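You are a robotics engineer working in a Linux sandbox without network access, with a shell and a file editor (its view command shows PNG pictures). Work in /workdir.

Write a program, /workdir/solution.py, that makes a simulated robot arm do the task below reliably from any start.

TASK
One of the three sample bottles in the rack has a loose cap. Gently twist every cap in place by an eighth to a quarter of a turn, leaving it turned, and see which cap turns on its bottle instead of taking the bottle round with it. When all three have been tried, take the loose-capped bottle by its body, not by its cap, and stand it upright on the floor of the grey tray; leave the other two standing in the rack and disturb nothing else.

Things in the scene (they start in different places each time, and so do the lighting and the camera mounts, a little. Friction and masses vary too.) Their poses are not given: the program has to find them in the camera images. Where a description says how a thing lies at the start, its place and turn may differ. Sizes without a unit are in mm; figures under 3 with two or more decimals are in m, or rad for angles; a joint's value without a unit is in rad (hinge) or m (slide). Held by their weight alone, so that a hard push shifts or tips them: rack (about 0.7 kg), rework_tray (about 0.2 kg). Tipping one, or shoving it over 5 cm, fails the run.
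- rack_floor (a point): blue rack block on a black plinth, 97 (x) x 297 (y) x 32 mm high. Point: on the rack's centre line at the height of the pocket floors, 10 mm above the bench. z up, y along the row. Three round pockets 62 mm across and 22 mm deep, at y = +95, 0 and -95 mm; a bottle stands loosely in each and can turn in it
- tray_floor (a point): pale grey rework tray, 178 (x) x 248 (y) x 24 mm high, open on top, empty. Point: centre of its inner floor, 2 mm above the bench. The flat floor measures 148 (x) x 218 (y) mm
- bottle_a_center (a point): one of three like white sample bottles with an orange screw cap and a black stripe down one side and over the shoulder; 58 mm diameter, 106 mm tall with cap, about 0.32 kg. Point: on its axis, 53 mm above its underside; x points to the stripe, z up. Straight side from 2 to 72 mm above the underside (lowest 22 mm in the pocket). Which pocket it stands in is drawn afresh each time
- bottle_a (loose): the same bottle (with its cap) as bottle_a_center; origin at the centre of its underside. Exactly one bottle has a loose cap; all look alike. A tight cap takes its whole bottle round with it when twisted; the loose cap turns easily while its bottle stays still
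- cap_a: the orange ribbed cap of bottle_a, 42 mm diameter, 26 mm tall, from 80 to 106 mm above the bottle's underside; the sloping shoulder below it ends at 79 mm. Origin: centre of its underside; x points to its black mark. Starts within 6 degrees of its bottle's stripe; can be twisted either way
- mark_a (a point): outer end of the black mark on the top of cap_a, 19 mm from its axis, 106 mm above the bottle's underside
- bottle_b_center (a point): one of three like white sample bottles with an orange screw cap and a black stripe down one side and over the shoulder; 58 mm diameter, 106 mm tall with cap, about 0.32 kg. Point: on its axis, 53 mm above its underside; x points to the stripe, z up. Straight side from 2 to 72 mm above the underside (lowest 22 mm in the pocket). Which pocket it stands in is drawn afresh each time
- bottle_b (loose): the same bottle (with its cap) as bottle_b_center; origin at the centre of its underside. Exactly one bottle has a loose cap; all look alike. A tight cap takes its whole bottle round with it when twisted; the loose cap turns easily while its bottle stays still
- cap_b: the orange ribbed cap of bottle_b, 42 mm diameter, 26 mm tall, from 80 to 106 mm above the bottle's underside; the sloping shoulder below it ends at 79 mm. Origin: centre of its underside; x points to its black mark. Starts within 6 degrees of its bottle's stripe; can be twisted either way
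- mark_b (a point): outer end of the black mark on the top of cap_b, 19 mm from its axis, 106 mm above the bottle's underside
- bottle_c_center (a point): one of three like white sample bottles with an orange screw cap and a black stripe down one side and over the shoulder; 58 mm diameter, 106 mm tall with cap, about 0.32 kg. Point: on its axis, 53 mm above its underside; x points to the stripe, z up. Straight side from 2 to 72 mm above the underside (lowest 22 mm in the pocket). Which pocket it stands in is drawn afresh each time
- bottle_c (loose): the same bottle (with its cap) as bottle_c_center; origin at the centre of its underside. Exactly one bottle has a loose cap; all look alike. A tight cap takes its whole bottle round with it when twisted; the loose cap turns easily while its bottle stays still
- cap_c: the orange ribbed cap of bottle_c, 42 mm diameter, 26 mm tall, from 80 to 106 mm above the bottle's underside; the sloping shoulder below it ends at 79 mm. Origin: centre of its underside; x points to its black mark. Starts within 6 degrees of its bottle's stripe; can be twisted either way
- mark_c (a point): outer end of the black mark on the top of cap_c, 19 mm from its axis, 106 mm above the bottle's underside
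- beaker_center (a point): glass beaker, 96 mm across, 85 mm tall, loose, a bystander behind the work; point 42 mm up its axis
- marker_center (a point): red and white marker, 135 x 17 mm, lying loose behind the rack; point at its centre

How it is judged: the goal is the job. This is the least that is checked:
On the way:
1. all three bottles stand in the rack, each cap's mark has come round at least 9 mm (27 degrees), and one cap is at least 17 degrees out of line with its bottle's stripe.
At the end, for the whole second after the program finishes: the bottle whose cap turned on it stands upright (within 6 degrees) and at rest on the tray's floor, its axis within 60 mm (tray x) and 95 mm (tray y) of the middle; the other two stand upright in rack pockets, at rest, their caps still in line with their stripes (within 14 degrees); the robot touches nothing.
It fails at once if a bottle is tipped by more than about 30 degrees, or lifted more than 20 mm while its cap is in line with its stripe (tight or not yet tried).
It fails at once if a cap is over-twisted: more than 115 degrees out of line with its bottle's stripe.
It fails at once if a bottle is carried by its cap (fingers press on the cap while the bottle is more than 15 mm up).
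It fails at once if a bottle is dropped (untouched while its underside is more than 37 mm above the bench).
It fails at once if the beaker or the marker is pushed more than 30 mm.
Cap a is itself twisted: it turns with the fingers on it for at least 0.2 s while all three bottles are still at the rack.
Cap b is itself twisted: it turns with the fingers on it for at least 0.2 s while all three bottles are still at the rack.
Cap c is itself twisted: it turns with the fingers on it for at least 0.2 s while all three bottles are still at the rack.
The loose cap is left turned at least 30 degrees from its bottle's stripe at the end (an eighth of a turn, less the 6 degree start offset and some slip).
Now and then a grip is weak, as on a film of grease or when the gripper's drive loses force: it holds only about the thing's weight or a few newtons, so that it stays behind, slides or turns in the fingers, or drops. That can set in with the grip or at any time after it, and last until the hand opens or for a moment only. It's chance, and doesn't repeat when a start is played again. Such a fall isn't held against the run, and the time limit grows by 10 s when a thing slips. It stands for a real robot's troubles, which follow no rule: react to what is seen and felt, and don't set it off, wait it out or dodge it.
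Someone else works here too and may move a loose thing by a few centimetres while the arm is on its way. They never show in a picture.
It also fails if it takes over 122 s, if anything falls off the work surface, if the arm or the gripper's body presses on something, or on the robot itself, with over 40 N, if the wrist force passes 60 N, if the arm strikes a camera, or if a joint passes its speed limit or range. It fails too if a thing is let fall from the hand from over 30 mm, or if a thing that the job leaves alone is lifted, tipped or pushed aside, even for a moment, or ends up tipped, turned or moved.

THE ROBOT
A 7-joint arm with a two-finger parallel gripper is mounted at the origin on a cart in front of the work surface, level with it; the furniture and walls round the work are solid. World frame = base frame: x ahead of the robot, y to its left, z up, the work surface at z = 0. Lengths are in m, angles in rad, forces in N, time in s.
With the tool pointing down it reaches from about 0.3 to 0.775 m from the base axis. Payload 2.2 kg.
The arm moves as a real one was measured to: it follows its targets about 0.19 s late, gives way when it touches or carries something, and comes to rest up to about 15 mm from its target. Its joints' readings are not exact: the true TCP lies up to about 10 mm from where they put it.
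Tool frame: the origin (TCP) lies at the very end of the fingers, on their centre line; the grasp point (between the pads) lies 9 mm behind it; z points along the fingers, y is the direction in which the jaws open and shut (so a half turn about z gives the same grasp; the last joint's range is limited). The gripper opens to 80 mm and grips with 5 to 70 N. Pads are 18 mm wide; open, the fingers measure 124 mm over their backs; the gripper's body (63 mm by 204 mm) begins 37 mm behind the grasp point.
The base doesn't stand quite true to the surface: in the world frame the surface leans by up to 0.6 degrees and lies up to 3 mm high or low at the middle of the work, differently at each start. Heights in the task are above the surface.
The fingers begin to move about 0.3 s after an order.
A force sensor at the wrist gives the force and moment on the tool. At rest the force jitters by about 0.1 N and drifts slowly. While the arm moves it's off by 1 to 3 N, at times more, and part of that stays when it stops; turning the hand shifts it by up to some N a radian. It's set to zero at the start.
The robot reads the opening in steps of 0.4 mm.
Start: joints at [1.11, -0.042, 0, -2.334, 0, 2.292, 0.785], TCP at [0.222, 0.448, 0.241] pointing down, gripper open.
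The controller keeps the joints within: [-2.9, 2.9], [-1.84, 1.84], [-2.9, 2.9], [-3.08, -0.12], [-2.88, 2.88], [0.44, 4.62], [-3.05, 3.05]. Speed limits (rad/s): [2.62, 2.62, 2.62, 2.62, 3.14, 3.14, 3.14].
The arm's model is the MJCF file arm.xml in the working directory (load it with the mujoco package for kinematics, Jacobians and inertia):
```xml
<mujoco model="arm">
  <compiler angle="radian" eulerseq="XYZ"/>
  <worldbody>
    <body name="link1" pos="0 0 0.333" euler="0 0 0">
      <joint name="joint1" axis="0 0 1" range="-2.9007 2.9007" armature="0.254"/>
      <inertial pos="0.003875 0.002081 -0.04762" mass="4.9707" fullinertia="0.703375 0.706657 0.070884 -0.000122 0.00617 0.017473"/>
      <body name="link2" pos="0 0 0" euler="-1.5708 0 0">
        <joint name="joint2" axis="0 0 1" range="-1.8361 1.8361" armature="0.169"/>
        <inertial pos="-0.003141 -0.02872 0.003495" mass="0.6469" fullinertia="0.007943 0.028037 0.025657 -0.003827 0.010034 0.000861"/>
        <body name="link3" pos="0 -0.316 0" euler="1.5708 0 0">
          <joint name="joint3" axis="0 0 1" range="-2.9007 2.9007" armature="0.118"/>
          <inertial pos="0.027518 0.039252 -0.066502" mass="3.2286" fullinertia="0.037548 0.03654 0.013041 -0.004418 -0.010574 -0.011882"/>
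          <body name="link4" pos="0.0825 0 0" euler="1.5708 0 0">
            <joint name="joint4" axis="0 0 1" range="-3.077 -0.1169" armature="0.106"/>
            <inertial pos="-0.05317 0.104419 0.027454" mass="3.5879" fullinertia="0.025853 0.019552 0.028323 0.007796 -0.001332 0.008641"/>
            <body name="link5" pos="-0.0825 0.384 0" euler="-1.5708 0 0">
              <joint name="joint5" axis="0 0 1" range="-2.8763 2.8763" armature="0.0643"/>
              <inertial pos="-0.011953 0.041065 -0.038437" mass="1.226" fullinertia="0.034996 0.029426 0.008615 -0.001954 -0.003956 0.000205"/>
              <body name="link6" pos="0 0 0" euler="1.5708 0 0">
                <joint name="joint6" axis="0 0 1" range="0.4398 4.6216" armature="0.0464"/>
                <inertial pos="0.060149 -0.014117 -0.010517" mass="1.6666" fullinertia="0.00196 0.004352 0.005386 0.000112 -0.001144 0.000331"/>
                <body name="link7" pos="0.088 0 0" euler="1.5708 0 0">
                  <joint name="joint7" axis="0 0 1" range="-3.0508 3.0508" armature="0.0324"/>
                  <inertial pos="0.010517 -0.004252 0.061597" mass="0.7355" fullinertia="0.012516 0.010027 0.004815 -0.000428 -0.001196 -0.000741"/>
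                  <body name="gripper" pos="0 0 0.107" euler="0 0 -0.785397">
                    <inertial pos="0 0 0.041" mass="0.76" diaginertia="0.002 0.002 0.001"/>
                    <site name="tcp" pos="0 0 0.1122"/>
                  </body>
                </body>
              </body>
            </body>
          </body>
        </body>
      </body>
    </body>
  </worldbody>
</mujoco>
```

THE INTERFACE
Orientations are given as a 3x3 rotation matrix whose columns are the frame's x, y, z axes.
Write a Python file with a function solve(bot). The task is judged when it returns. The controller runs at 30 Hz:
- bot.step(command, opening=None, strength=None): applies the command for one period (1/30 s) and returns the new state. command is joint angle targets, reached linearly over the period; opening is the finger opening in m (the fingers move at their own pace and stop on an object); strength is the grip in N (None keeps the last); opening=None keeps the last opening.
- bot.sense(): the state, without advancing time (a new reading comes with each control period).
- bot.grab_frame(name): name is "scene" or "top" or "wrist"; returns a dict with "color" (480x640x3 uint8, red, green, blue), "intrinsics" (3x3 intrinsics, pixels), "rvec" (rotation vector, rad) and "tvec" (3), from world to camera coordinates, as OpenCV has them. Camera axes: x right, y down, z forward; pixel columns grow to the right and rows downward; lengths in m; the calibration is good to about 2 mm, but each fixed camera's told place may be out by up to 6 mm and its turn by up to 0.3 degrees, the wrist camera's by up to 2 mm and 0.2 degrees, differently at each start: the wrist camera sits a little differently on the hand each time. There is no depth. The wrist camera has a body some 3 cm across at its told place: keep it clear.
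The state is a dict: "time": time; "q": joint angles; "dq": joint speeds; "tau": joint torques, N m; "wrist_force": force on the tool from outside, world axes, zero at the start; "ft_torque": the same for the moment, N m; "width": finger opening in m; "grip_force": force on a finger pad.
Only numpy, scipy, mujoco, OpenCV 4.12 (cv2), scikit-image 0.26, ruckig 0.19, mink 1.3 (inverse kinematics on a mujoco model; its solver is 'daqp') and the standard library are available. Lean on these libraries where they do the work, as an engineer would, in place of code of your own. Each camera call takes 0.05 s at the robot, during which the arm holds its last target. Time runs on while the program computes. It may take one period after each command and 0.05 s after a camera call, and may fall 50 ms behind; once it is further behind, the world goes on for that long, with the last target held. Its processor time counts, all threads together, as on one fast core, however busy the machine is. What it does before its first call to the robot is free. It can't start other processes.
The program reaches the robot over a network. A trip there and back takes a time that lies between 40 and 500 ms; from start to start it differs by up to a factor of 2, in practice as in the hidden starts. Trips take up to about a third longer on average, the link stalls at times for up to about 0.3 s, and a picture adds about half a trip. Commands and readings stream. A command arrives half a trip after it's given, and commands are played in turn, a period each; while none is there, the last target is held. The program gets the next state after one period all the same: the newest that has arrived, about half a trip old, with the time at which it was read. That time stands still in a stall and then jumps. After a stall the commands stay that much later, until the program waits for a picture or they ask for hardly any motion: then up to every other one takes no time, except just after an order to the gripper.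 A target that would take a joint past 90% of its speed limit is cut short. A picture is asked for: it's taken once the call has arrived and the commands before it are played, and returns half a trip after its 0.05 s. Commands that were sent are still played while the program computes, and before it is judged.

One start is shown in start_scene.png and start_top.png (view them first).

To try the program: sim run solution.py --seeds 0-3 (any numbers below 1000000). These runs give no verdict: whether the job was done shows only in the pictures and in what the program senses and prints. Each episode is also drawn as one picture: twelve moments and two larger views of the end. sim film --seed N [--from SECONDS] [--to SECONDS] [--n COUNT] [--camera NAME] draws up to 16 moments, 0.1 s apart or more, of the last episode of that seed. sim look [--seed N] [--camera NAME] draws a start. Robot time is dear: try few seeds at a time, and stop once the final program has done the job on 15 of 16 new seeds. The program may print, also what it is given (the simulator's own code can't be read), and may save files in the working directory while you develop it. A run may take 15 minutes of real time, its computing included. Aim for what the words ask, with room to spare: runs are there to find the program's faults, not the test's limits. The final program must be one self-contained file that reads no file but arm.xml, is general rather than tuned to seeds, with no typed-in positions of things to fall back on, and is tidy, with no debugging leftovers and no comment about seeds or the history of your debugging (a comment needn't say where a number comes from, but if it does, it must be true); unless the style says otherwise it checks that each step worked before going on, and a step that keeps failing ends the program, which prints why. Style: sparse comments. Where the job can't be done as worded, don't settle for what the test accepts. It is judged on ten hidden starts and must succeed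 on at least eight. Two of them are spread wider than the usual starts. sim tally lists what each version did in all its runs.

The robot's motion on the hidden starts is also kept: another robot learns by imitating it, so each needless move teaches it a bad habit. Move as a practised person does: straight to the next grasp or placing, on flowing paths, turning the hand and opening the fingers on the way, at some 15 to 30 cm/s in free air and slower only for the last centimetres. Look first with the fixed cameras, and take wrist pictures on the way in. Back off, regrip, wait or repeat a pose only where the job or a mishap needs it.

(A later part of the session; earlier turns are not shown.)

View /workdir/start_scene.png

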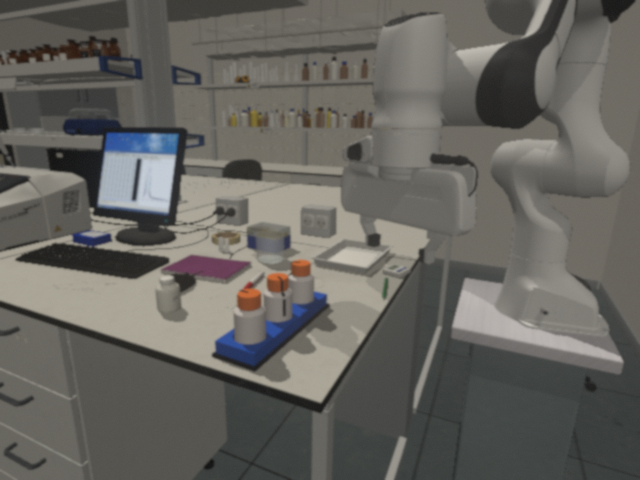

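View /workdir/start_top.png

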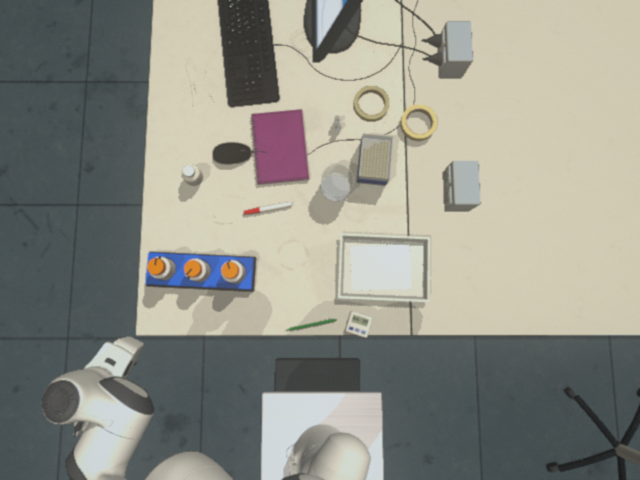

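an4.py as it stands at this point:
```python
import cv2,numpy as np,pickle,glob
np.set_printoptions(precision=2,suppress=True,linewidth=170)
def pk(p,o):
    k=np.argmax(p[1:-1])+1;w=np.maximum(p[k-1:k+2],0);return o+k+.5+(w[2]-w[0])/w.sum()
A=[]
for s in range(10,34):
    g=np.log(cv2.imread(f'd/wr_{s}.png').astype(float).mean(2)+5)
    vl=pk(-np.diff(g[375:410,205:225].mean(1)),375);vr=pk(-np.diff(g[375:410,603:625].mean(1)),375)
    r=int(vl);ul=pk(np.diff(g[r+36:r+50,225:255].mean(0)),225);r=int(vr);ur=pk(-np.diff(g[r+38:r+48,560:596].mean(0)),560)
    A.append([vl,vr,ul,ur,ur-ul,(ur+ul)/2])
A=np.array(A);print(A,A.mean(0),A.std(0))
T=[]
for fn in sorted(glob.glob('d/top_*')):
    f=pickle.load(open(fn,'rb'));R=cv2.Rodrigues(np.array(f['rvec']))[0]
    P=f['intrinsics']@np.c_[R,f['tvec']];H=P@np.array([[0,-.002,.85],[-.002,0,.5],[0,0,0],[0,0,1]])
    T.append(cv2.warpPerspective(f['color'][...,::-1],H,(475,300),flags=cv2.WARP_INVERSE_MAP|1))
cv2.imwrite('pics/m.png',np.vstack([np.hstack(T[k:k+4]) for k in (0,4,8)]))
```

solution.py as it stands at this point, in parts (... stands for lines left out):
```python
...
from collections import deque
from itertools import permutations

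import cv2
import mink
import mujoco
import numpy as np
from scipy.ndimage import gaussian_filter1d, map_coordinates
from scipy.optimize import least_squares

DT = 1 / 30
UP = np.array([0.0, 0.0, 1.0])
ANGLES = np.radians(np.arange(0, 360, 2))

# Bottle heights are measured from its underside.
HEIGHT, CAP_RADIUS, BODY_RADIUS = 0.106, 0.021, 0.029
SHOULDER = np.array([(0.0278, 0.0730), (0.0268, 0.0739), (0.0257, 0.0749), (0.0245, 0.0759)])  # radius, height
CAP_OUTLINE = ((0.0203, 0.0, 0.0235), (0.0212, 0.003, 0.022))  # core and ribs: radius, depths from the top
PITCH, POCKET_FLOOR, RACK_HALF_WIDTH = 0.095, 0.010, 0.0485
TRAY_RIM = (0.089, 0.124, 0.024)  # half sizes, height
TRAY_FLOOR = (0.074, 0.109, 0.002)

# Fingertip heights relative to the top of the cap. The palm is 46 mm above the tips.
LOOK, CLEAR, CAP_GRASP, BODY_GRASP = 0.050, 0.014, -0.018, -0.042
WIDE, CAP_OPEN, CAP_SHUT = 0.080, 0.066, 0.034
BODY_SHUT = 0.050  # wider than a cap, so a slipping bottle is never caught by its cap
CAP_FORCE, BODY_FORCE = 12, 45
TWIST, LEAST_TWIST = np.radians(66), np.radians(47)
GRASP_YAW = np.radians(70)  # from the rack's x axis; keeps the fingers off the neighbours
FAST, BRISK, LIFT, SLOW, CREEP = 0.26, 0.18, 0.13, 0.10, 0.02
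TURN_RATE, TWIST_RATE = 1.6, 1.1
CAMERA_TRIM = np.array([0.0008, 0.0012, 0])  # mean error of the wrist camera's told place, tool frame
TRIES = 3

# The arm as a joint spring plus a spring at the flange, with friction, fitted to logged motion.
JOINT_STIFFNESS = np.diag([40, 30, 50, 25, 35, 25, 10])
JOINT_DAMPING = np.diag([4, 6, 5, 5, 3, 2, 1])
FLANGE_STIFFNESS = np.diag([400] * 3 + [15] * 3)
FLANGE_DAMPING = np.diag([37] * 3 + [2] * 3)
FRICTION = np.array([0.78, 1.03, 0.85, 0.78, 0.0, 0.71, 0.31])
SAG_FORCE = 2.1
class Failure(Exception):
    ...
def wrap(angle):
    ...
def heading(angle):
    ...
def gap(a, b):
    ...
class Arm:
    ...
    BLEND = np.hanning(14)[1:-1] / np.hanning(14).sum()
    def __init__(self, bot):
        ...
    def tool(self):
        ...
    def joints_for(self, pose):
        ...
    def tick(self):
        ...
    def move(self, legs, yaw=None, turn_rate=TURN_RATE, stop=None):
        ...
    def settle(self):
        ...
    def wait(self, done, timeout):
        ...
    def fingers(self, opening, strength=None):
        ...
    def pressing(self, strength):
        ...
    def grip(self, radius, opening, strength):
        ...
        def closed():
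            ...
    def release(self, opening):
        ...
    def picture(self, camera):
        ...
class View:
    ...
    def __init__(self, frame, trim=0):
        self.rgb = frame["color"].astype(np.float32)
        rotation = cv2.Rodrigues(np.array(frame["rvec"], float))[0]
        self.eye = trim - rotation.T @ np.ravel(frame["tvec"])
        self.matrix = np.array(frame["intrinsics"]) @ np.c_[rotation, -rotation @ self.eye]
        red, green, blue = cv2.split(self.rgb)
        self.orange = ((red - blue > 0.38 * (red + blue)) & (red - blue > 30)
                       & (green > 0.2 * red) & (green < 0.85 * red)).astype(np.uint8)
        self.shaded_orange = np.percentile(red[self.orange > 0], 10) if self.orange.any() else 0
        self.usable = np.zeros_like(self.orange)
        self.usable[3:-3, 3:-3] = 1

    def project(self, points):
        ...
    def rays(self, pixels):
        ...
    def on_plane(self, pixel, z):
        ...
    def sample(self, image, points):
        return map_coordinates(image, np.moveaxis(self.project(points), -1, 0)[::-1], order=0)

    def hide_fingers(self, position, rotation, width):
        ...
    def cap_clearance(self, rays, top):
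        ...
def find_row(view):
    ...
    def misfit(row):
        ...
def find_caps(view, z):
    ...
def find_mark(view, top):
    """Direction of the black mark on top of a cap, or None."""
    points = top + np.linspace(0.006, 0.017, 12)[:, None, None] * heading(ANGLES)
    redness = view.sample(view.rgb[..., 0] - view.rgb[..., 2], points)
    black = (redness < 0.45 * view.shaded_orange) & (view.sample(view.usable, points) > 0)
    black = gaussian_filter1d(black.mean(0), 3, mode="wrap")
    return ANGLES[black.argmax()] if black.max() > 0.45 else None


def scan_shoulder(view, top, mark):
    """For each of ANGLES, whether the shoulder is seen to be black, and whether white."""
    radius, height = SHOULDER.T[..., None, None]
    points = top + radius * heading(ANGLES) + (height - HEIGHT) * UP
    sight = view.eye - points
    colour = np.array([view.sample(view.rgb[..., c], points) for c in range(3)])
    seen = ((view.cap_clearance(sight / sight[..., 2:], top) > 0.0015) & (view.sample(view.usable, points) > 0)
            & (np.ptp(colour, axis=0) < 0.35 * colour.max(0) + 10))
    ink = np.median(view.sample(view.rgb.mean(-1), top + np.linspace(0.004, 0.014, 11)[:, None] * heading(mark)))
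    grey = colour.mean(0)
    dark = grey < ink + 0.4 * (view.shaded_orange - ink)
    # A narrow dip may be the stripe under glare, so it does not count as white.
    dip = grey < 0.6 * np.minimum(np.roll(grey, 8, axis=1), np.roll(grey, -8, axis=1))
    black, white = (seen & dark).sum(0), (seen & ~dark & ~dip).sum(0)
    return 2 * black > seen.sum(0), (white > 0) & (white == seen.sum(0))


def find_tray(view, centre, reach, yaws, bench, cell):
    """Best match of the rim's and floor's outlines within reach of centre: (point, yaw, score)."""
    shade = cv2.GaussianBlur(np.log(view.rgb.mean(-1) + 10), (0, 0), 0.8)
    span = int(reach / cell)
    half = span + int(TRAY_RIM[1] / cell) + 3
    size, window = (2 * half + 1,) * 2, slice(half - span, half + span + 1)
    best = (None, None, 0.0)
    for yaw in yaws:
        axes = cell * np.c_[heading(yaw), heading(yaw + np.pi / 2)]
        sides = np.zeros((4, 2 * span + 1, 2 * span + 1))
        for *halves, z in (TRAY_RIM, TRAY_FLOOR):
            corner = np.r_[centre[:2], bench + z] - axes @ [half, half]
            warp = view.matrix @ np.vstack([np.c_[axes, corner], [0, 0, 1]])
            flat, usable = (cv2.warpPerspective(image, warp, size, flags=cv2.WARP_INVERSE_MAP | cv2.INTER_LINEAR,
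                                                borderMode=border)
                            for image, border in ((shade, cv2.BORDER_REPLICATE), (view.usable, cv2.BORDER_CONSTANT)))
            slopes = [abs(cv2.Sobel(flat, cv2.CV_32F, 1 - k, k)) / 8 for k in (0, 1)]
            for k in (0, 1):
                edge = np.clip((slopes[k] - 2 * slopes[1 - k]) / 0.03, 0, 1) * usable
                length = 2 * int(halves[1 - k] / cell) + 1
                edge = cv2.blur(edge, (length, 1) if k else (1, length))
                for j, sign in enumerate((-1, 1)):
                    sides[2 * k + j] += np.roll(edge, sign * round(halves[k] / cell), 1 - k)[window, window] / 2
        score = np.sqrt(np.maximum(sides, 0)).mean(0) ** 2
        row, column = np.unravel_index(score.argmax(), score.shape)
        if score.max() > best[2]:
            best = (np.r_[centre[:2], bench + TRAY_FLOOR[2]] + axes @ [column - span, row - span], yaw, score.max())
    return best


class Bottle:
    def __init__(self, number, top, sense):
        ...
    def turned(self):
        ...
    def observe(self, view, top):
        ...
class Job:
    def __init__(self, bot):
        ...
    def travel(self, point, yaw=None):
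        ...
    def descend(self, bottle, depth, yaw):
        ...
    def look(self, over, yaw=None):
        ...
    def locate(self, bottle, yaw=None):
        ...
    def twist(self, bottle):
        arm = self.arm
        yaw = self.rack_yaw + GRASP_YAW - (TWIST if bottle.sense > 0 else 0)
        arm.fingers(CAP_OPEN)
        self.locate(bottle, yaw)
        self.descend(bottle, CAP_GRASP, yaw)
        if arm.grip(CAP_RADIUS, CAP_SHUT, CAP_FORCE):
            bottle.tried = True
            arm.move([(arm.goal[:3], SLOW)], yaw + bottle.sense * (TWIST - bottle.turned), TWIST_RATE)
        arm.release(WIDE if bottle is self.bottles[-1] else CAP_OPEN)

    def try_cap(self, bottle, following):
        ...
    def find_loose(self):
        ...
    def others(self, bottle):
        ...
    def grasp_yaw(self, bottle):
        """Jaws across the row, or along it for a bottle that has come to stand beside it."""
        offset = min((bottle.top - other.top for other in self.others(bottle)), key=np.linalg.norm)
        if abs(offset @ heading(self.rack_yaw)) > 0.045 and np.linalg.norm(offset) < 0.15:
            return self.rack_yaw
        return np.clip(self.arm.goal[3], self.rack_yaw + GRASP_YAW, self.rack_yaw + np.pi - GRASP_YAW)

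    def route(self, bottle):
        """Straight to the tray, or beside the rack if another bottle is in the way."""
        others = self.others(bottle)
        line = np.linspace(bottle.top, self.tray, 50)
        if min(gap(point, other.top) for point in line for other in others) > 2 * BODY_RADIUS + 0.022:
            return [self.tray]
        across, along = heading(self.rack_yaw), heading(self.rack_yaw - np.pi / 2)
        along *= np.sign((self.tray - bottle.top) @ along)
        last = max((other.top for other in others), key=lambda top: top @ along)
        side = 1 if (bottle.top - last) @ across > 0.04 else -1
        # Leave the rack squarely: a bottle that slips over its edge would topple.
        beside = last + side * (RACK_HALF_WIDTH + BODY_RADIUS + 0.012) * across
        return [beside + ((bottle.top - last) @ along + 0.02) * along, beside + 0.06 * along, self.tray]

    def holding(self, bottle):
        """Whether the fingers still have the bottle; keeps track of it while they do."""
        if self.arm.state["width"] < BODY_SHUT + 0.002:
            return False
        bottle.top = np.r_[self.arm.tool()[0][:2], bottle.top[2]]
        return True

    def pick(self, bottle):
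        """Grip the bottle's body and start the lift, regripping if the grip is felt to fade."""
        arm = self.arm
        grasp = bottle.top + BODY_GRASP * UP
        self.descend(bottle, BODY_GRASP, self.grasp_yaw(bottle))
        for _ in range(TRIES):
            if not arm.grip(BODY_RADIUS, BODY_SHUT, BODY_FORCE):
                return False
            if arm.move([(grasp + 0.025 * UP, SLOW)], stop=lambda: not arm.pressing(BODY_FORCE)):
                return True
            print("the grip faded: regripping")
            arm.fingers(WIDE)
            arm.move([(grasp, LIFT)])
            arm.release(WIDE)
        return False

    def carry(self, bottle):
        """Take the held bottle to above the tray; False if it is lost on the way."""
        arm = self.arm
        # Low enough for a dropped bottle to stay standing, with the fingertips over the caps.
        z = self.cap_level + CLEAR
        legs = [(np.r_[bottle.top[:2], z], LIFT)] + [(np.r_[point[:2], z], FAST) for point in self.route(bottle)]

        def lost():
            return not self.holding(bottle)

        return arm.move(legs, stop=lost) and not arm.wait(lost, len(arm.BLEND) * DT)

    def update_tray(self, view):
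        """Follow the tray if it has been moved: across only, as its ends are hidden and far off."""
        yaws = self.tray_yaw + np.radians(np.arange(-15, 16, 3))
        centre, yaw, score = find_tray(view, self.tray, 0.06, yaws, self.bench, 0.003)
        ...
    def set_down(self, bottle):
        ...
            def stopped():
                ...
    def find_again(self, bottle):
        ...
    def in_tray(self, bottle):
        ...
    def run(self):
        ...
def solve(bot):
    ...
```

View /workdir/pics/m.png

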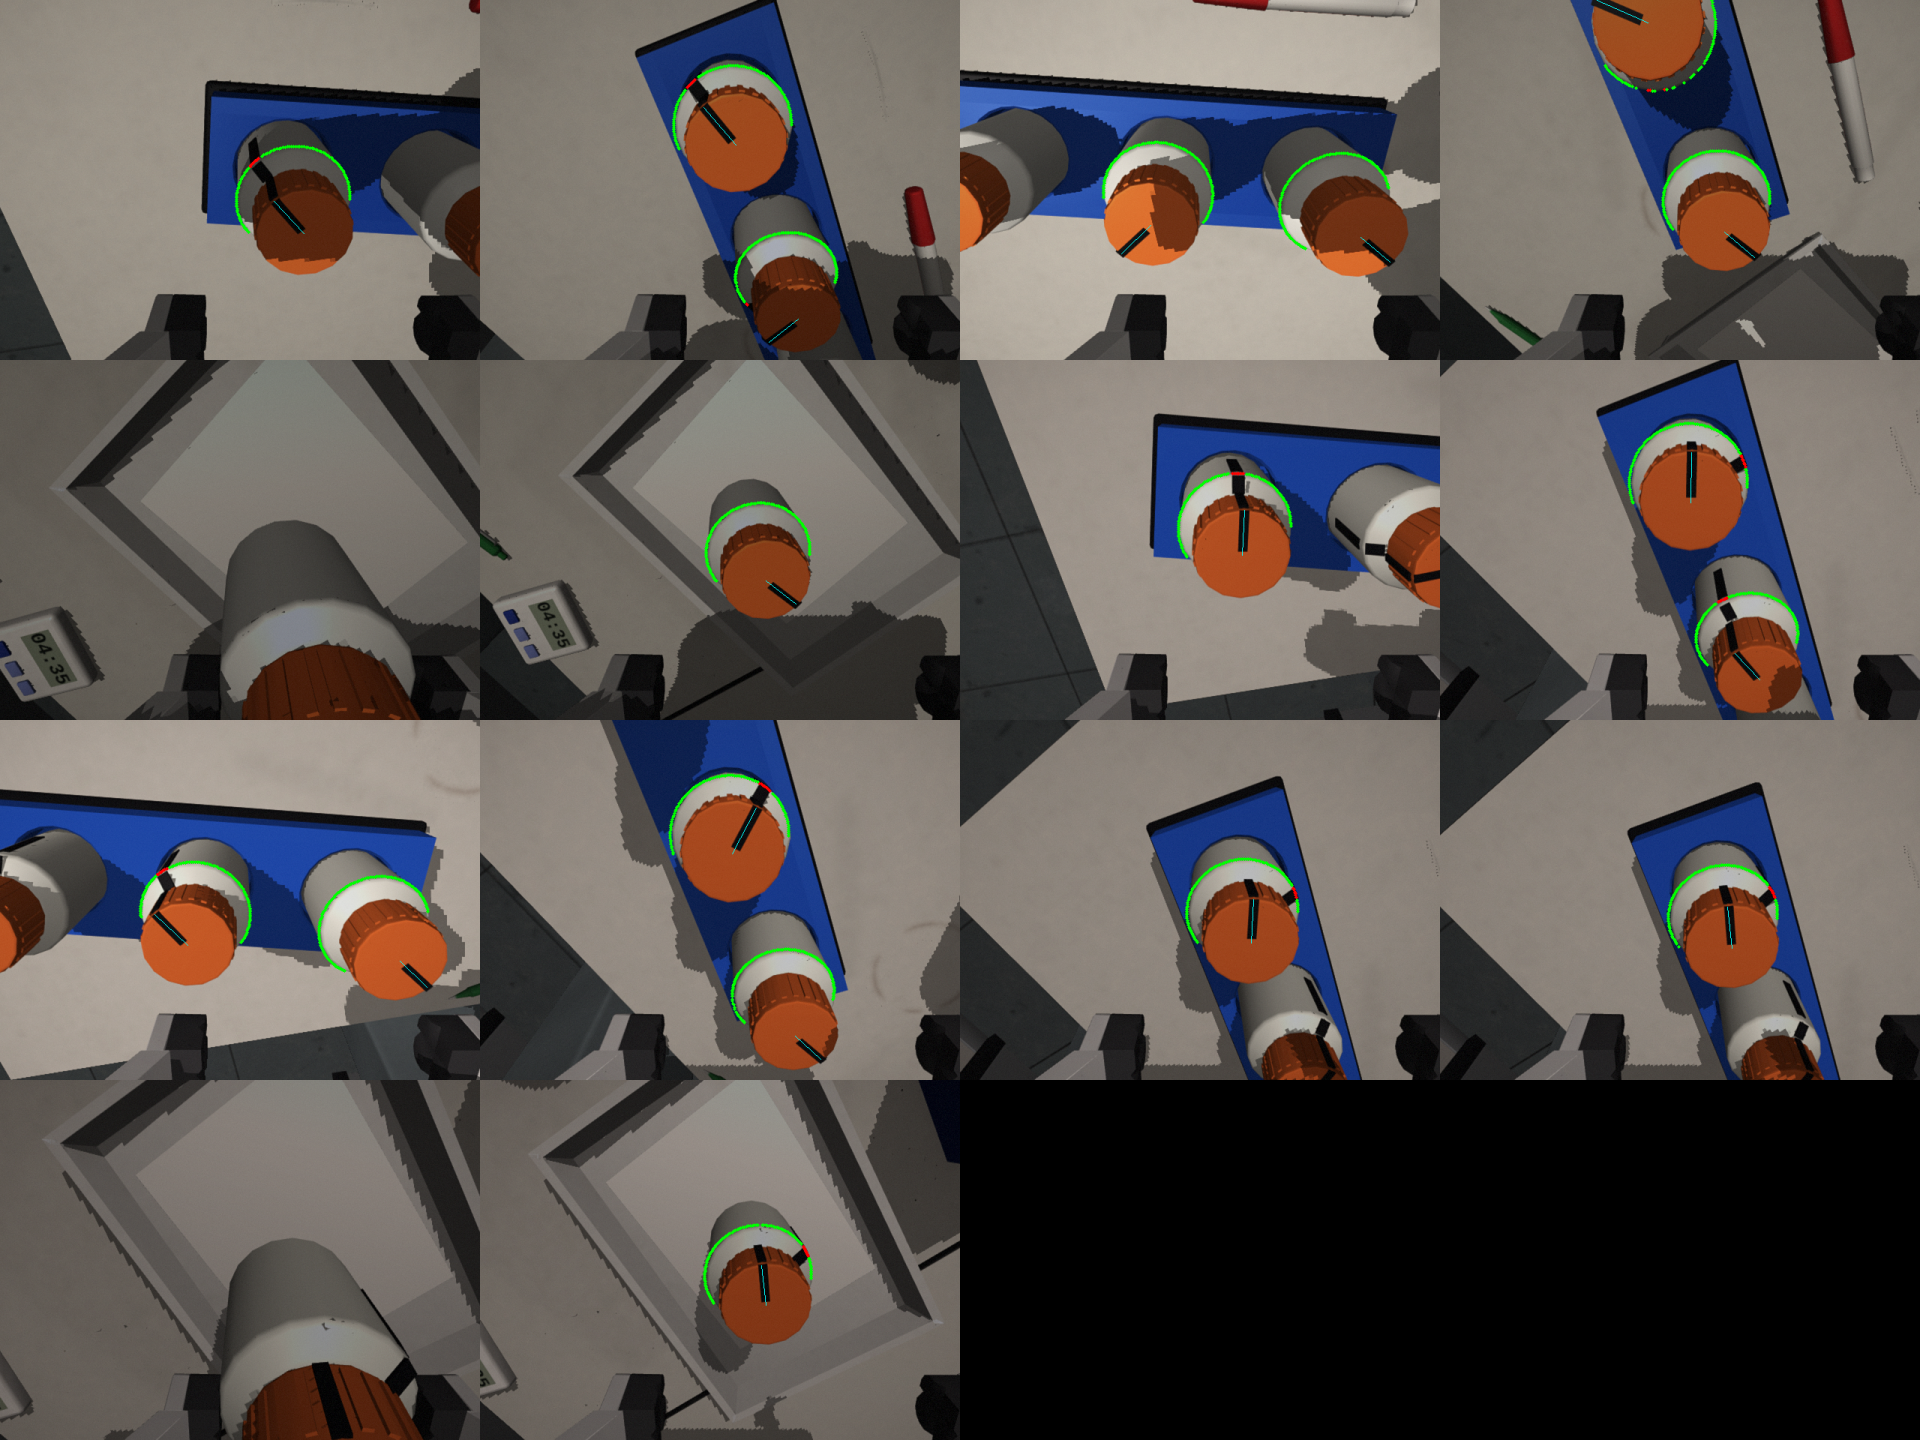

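```bash
cd /workdir; python - <<'E'
s=open('solution.py').read()
def rep(a,b):
    global s
    assert a in s,a
    s=s.replace(a,b)
rep('red[self.orange > 0], 10)','red[self.orange > 0], 4)')
rep('''    black = (redness < 0.45 * view.shaded_orange) & (view.sample(view.usable, points) > 0)
    black = gaussian_filter1d(black.mean(0), 3, mode="wrap")
''','''    seen = view.sample(view.usable, points) > 0
    if seen.mean() < 0.3:
        return None
    black = gaussian_filter1d((seen & (redness < 0.5 * np.percentile(redness[seen], 25))).mean(0), 3, mode="wrap")
''')
rep('''    black, white = (seen & dark).sum(0), (seen & ~dark & ~dip).sum(0)
    return 2 * black > seen.sum(0), (white > 0) & (white == seen.sum(0))
''','''    white = seen.any(0) & ~(seen & (dark | dip)).any(0)
    black = 2 * (seen & dark).sum(0) > seen.sum(0)
    shadow = uniform_filter1d((seen & dark).any(0).astype(float), 25, mode="wrap") > 0.5
    return black & ~shadow, white
''')
rep('map_coordinates\n','map_coordinates, uniform_filter1d\n')
rep('''    size, window = (2''','''    size, window = (2''')
open('solution.py','w').write(s)
E
sed -i '/^for fn in sorted(glob.glob(.d.run_\*.)):$/{x;s/^/x/;/xx/{x;Q};x}' an10.py; python an10.py; sim run solution.py --seeds 100-107
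```

```text
d/run_1431.pkl mark 0.02 white min 1.53 black max 0.13 [6, 0, 6, 7, 0, 7, 7, 6]
nomark d/run_16133.pkl 425
d/run_16133.pkl mark 0.05 white min 1.18 black max 0.01 [0, 6, 0, 6, 7, 0, 0]
d/run_1638.pkl mark 0.01 white min 1.65 black max 0.08 [0, 7, 0, 7, 7, 7, 7]
d/run_17773.pkl mark 0.0 white min 0.84 black max 0.31 [6, 6, 7, 0, 7, 0, 7, 6, 7, 7]
d/run_25892.pkl mark 0.07 white min 1.08 black max 0.03 [6, 0, 6, 0, 7, 0, 6, 0, 6, 0]
d/run_26531.pkl mark 0.24 white min 0.91 black max 0.3 [6, 7, 6, 7, 7, 7, 7, 7, 6]
d/run_28066.pkl mark 0.02 white min 0.91 black max 0.1 [0, 8, 0, 0, 6, 0, 6, 7]
nomark d/run_29098.pkl 433
d/run_29098.pkl mark 0.02 white min 1.95 black max 0.02 [0, 4, 0, 7, 0, 7, 7, 0, 6, 7, 6]
d/run_30147.pkl mark 0.18 white min 1.71 black max 0.13 [0, 0, 0, 6, 7, 7, 7, 7]
d/run_32337.pkl mark 0.38 white min 1.48 black max 0.0 [0, 0, 0, 7, 0, 7, 0, 0]
d/run_38307.pkl mark 0.02 white min 0.53 black max 0.01 [7, 2, 6, 0, 0, 0, 0, 0]
d/run_4939.pkl mark 0.0 white min 1.16 black max 0.12 [6, 0, 6, 7, 7, 8, 0, 0]
seed 100: ran (28.35 s, 0.14 s of it while the program computed)
  peaks (forces smoothed over 0.04 s; joint_speed as a share of its limit): {'wrist_N': 7.61, 'joint_speed': 0.34}
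  printed:
    cap 1 has turned 68 degrees
    cap 2 has turned 64 degrees
    cap 3 has turned 66 degrees
    cap 1 is loose
    the bottle stands in the tray
seed 101: ran (25.38 s, 0.15 s of it while the program computed)
  peaks (forces smoothed over 0.04 s; joint_speed as a share of its limit): {'wrist_N': 7.66, 'joint_speed': 0.34}
  printed:
    cap 1 has turned 64 degrees
    cap 2 has turned 64 degrees
    cap 3 has turned 66 degrees
    cap 2 is loose
    the bottle stands in the tray
seed 102: ran (25.55 s, 0.17 s of it while the program computed)
  peaks (forces smoothed over 0.04 s; joint_speed as a share of its limit): {'wrist_N': 8.04, 'joint_speed': 0.34}; upsets: ['rework_tray was moved 26 mm at 13.0 s']
  printed:
    cap 1 has turned 64 degrees
    cap 2 has turned 60 degrees
    cap 3 has turned 68 degrees
    cap 3 is loose
    the bottle stands in the tray
seed 103: ran (26.01 s, 0.17 s of it while the program computed)
  peaks (forces smoothed over 0.04 s; joint_speed as a share of its limit): {'wrist_N': 6.31, 'joint_speed': 0.34}; upsets: ['rework_tray was moved 18 mm at 20.0 s']
  printed:
    cap 1 has turned 62 degrees
    cap 2 has turned 64 degrees
    cap 3 has turned 62 degrees
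    cap 2 is loose
    the bottle stands in the tray
seed 104: ran (26.27 s, 0.15 s of it while the program computed)
  peaks (forces smoothed over 0.04 s; joint_speed as a share of its limit): {'wrist_N': 8.64, 'joint_speed': 0.34}
  printed:
    cap 1 has turned 64 degrees
    cap 2 has turned 62 degrees
    cap 3 has turned 68 degrees
    cap 3 is loose
    the bottle stands in the tray
seed 105: ran (28.19 s, 0.15 s of it while the program computed)
  peaks (forces smoothed over 0.04 s; joint_speed as a share of its limit): {'wrist_N': 8.78, 'joint_speed': 0.34}; upsets: ['rework_tray was moved 29 mm at 22.2 s']
  printed:
    cap 1 has turned 66 degrees
    cap 2 has turned 62 degrees
    cap 3 has turned 64 degrees
    cap 1 is loose
    the bottle stands in the tray
seed 106: ran (29.08 s, 0.15 s of it while the program computed)
  peaks (forces smoothed over 0.04 s; joint_speed as a share of its limit): {'wrist_N': 6.64, 'joint_speed': 0.5}
  printed:
    cap 1 has turned 64 degrees
    cap 2 has turned 66 degrees
    cap 3 has turned 66 degrees
    cap 3 is loose
    the bottle stands in the tray
seed 107: ran (26.04 s, 0.13 s of it while the program computed)
  peaks (forces smoothed over 0.04 s; joint_speed as a share of its limit): {'wrist_N': 7.56, 'joint_speed': 0.34}
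  printed:
    cap 1 has turned 64 degrees
    cap 2 has turned 66 degrees
    cap 3 has turned 64 degrees
    cap 2 is loose
    the bottle stands in the tray
seed 100 drawn, picture: /workdir/pics/film_41_100.png
seed 101 drawn, picture: /workdir/pics/film_41_101.png
seed 102 drawn, picture: /workdir/pics/film_41_102.png
seed 103 drawn, picture: /workdir/pics/film_41_103.png
seed 104 drawn, picture: /workdir/pics/film_41_104.png
seed 105 drawn, picture: /workdir/pics/film_41_105.png
seed 106 drawn, picture: /workdir/pics/film_41_106.png
seed 107 drawn, picture: /workdir/pics/film_41_107.png
8 run
```

```bash
cd /workdir; cat > ends.py <<'E'
import cv2,glob,sys,numpy as np
T=[]
for s in range(int(sys.argv[1]),int(sys.argv[2])+1):
    im=cv2.imread(sorted(glob.glob(f'pics/film_*_{s}.png'))[-1])
    t=np.hstack([cv2.resize(im[675:,:600],(480,360)),cv2.resize(im[675+110:675+330,600+110:600+430],(524,360),interpolation=cv2.INTER_CUBIC)]);cv2.putText(t,str(s),(5,50),0,1,(0,0,255),2);T.append(t)
cv2.imwrite('pics/m.png',np.vstack([np.hstack(T[k:k+2]) for k in range(0,len(T),2)]))
E
python ends.py 100 107
```

View /workdir/pics/m.png

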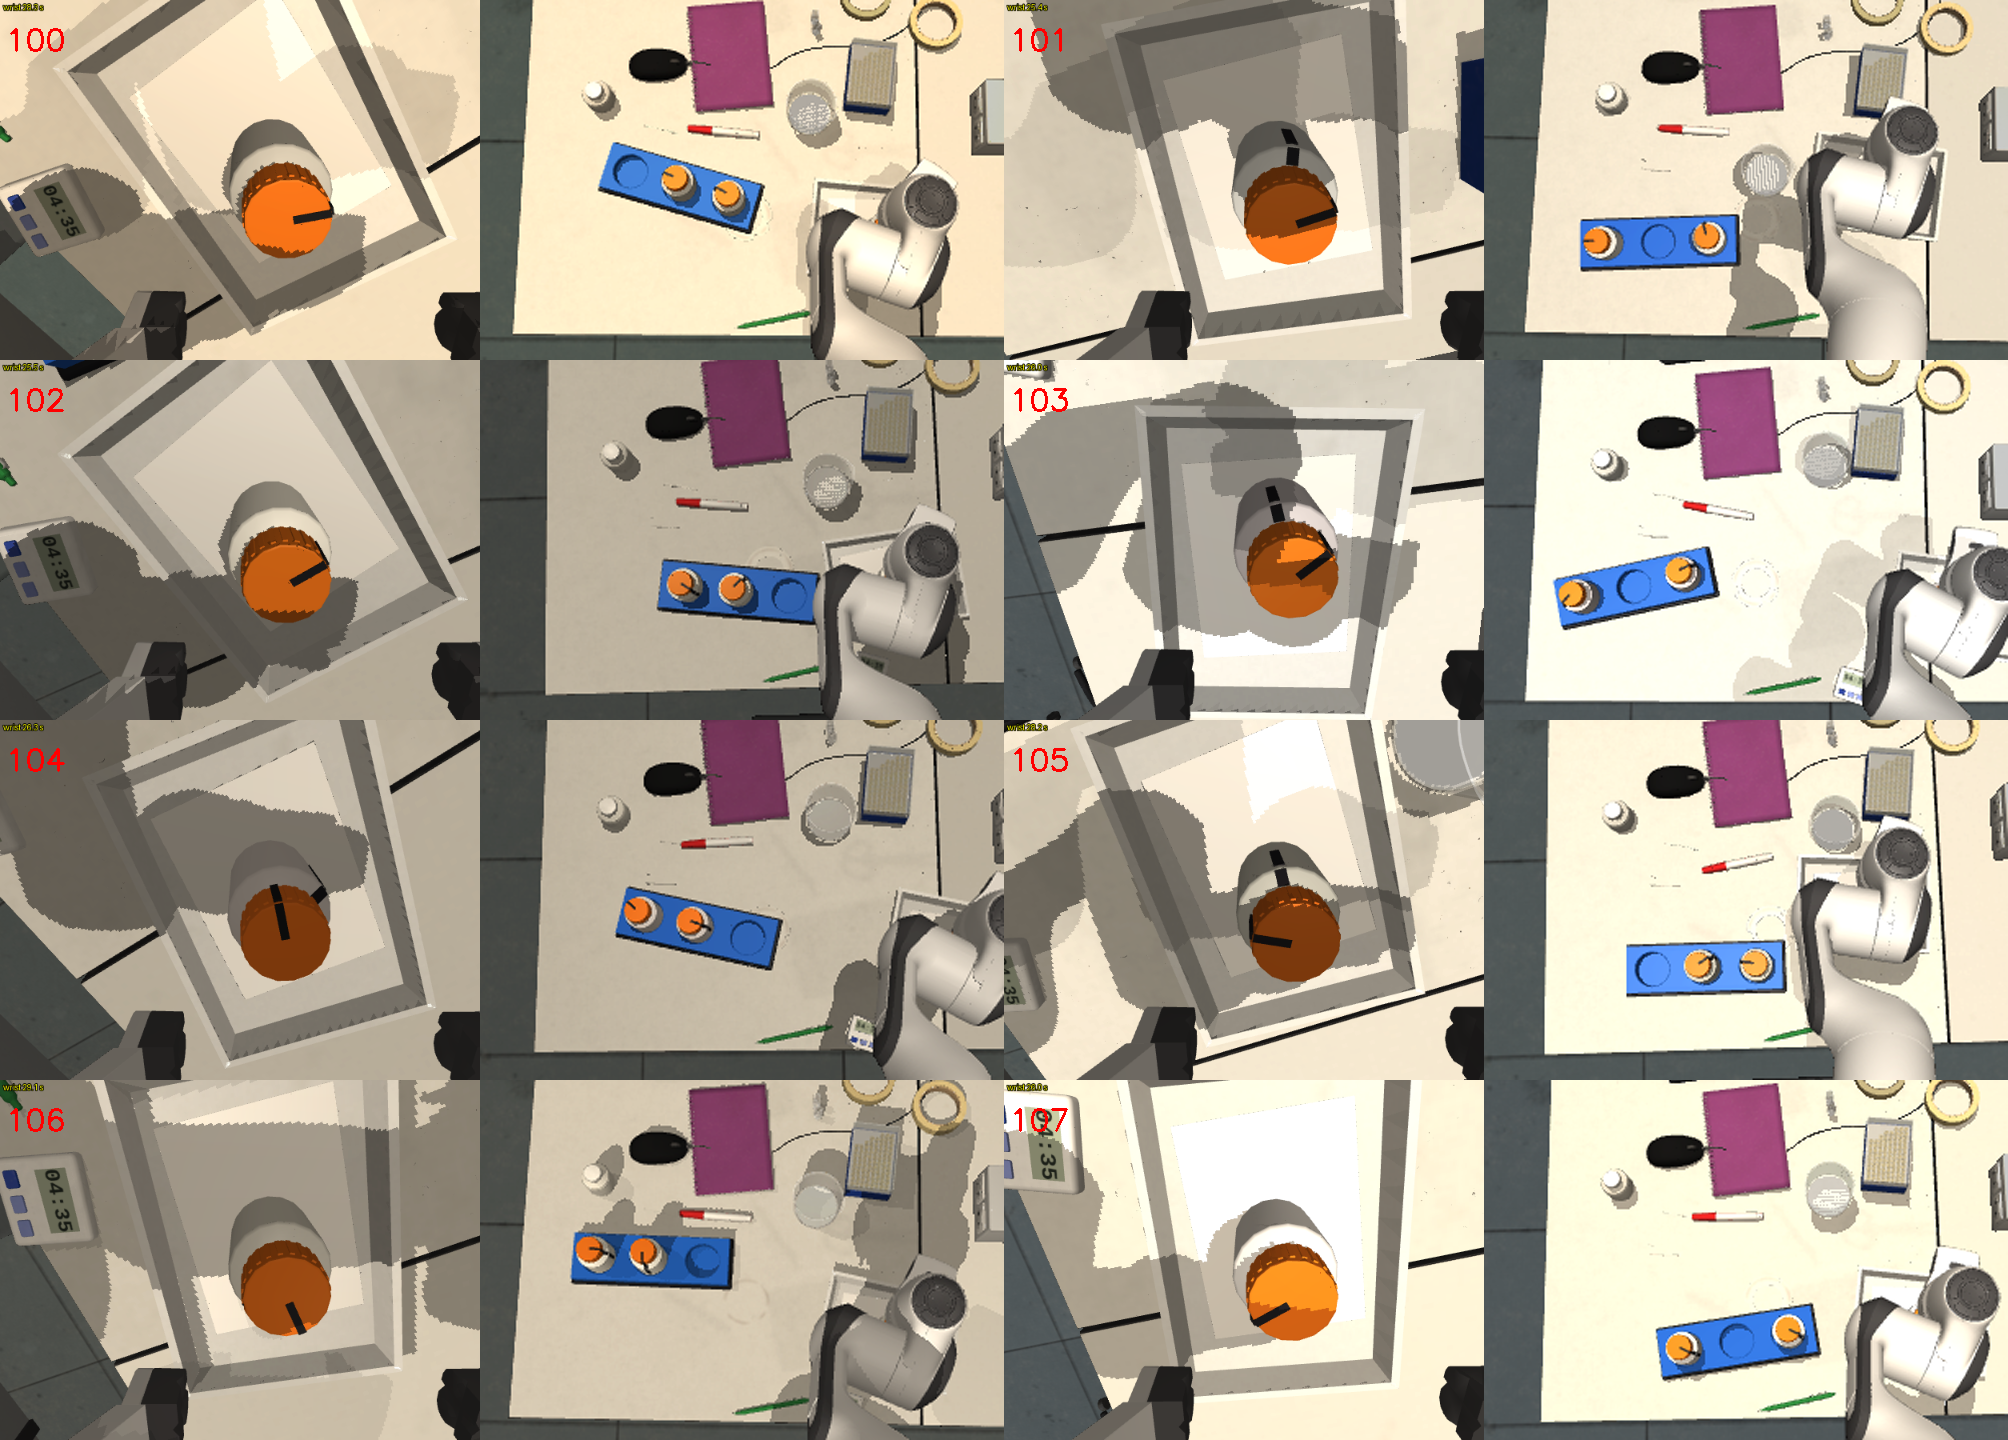

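```bash
cd /workdir; python - <<'E'
s=open('solution.py').read()
def rep(a,b):
    global s
    assert a in s,a
    s=s.replace(a,b)
a=s.index('    def route(');b=s.index('    def holding(')
s=s[:a]+'''    def route(self, bottle):
        """Straight to the tray, just high enough to pass over the beaker and any bottle in the way."""
        line = np.linspace(bottle.top, self.tray, 50)
        blocked = any(gap(point, other.top) < 2 * BODY_RADIUS + 0.02 for point in line for other in self.others(bottle))
        obstacle = self.cap_level if blocked else self.bench + BEAKER_HEIGHT
        z = obstacle + 0.016 + HEIGHT + BODY_GRASP
        inside = min(line, key=lambda point: abs(gap(point, self.tray) - 0.05))
        return [(np.r_[bottle.top[:2], z], BRISK), (np.r_[inside[:2], z], FAST),
                (np.r_[self.tray[:2], self.cap_level + CLEAR], FAST)]

'''+s[b:]
rep('''        arm = self.arm
        # Low enough for a dropped bottle to stay standing, with the fingertips over the caps.
        z = self.cap_level + CLEAR
        legs = [(np.r_[bottle.top[:2], z], LIFT)] + [(np.r_[point[:2], z], FAST) for point in self.route(bottle)]
''','''        arm = self.arm
''')
rep('arm.move(legs, stop=lost)','arm.move(self.route(bottle), stop=lost)')
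rep('PITCH, POCKET_FLOOR, RACK_HALF_WIDTH = 0.095, 0.010, 0.0485','PITCH, POCKET_FLOOR, BEAKER_HEIGHT = 0.095, 0.010, 0.085')
rep('FAST, BRISK, LIFT, SLOW, CREEP = 0.26, 0.18, 0.13, 0.10, 0.02','FAST, BRISK, SLOW, CREEP = 0.26, 0.18, 0.10, 0.02')
rep('(grasp, LIFT)','(grasp, SLOW)')
open('solution.py','w').write(s)
E
awk 'length>120' solution.py
cat > fade.py <<'E'

_mv=Arm.move;_fd=[0]
def _m(self,legs,*a,**k):
    if not _fd[0] and k.get('stop'):
        _fd[0]=1;st=k['stop'];n=[0]
        def s():
            n[0]+=1;return st() or n[0]>5
        k['stop']=s
    return _mv(self,legs,*a,**k)
Arm.move=_m
E
(cat solution.py rec.py drop.py fade.py; echo DROP_AT=0.09) > dev2.py; sim run dev2.py --seeds 10 | tail -n 19
```

```text
      4.3 grip      True err[-1.  -1.3  0.8] z104.0 F[1.6 1.9 1.4] w41.7 g12 
      7.4 look       err[ 1.   0.1 -1.1] z172.0 F[-0.   0.2  0. ] w65.9 g0 1:[607.  370.  120.9] m204 v-1 | 2:[588.3 280.4 122.6] m108 v0
    cap 1 has turned 64 degrees
      8.9 grip      True err[-0.6 -0.5  0.9] z104.6 F[0.  0.2 0.6] w41.7 g12 
          stripe 46 7 mark 44
     12.0 look       err[ 0.2 -0.1 -1.3] z172.2 F[ 1.2  1.  -0.2] w65.9 g0 2:[587.8 280.2 120.7] m44 v-1 | 3:[569.1 187.  121.4] m290 v0
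    cap 2 has turned 64 degrees
     13.5 grip      True err[-1.1 -0.5  0.3] z103.4 F[1.5 0.9 0.6] w41.7 g12 
     16.5 look       err[ 1.   0.4 -0.7] z171.4 F[ 0.2  0.1 -0.1] w79.9 g0 3:[566.5 185.9 120. ] m358 v1
    cap 3 has turned 68 degrees
    cap 3 is loose
     18.1 grip      True err[-0.4  0.2  1. ] z78.0 F[-0.5  0.3  0.7] w56.5 g45 
    the grip faded: regripping
     19.8 grip      True err[-0.1  0.3  1.4] z78.0 F[ 0.1 -0.4  0.2] w56.5 g45 
     21.7 carry     False err[2.980e+01 1.486e+02 1.000e-01] z168.2 F[ 1.4  0.7 -1.6] w51.9 g0 
    stopped: the bottle is not standing where the hand last had it
    tag 16133
seed 10 drawn, picture: /workdir/pics/film_42_10.png
1 run
```

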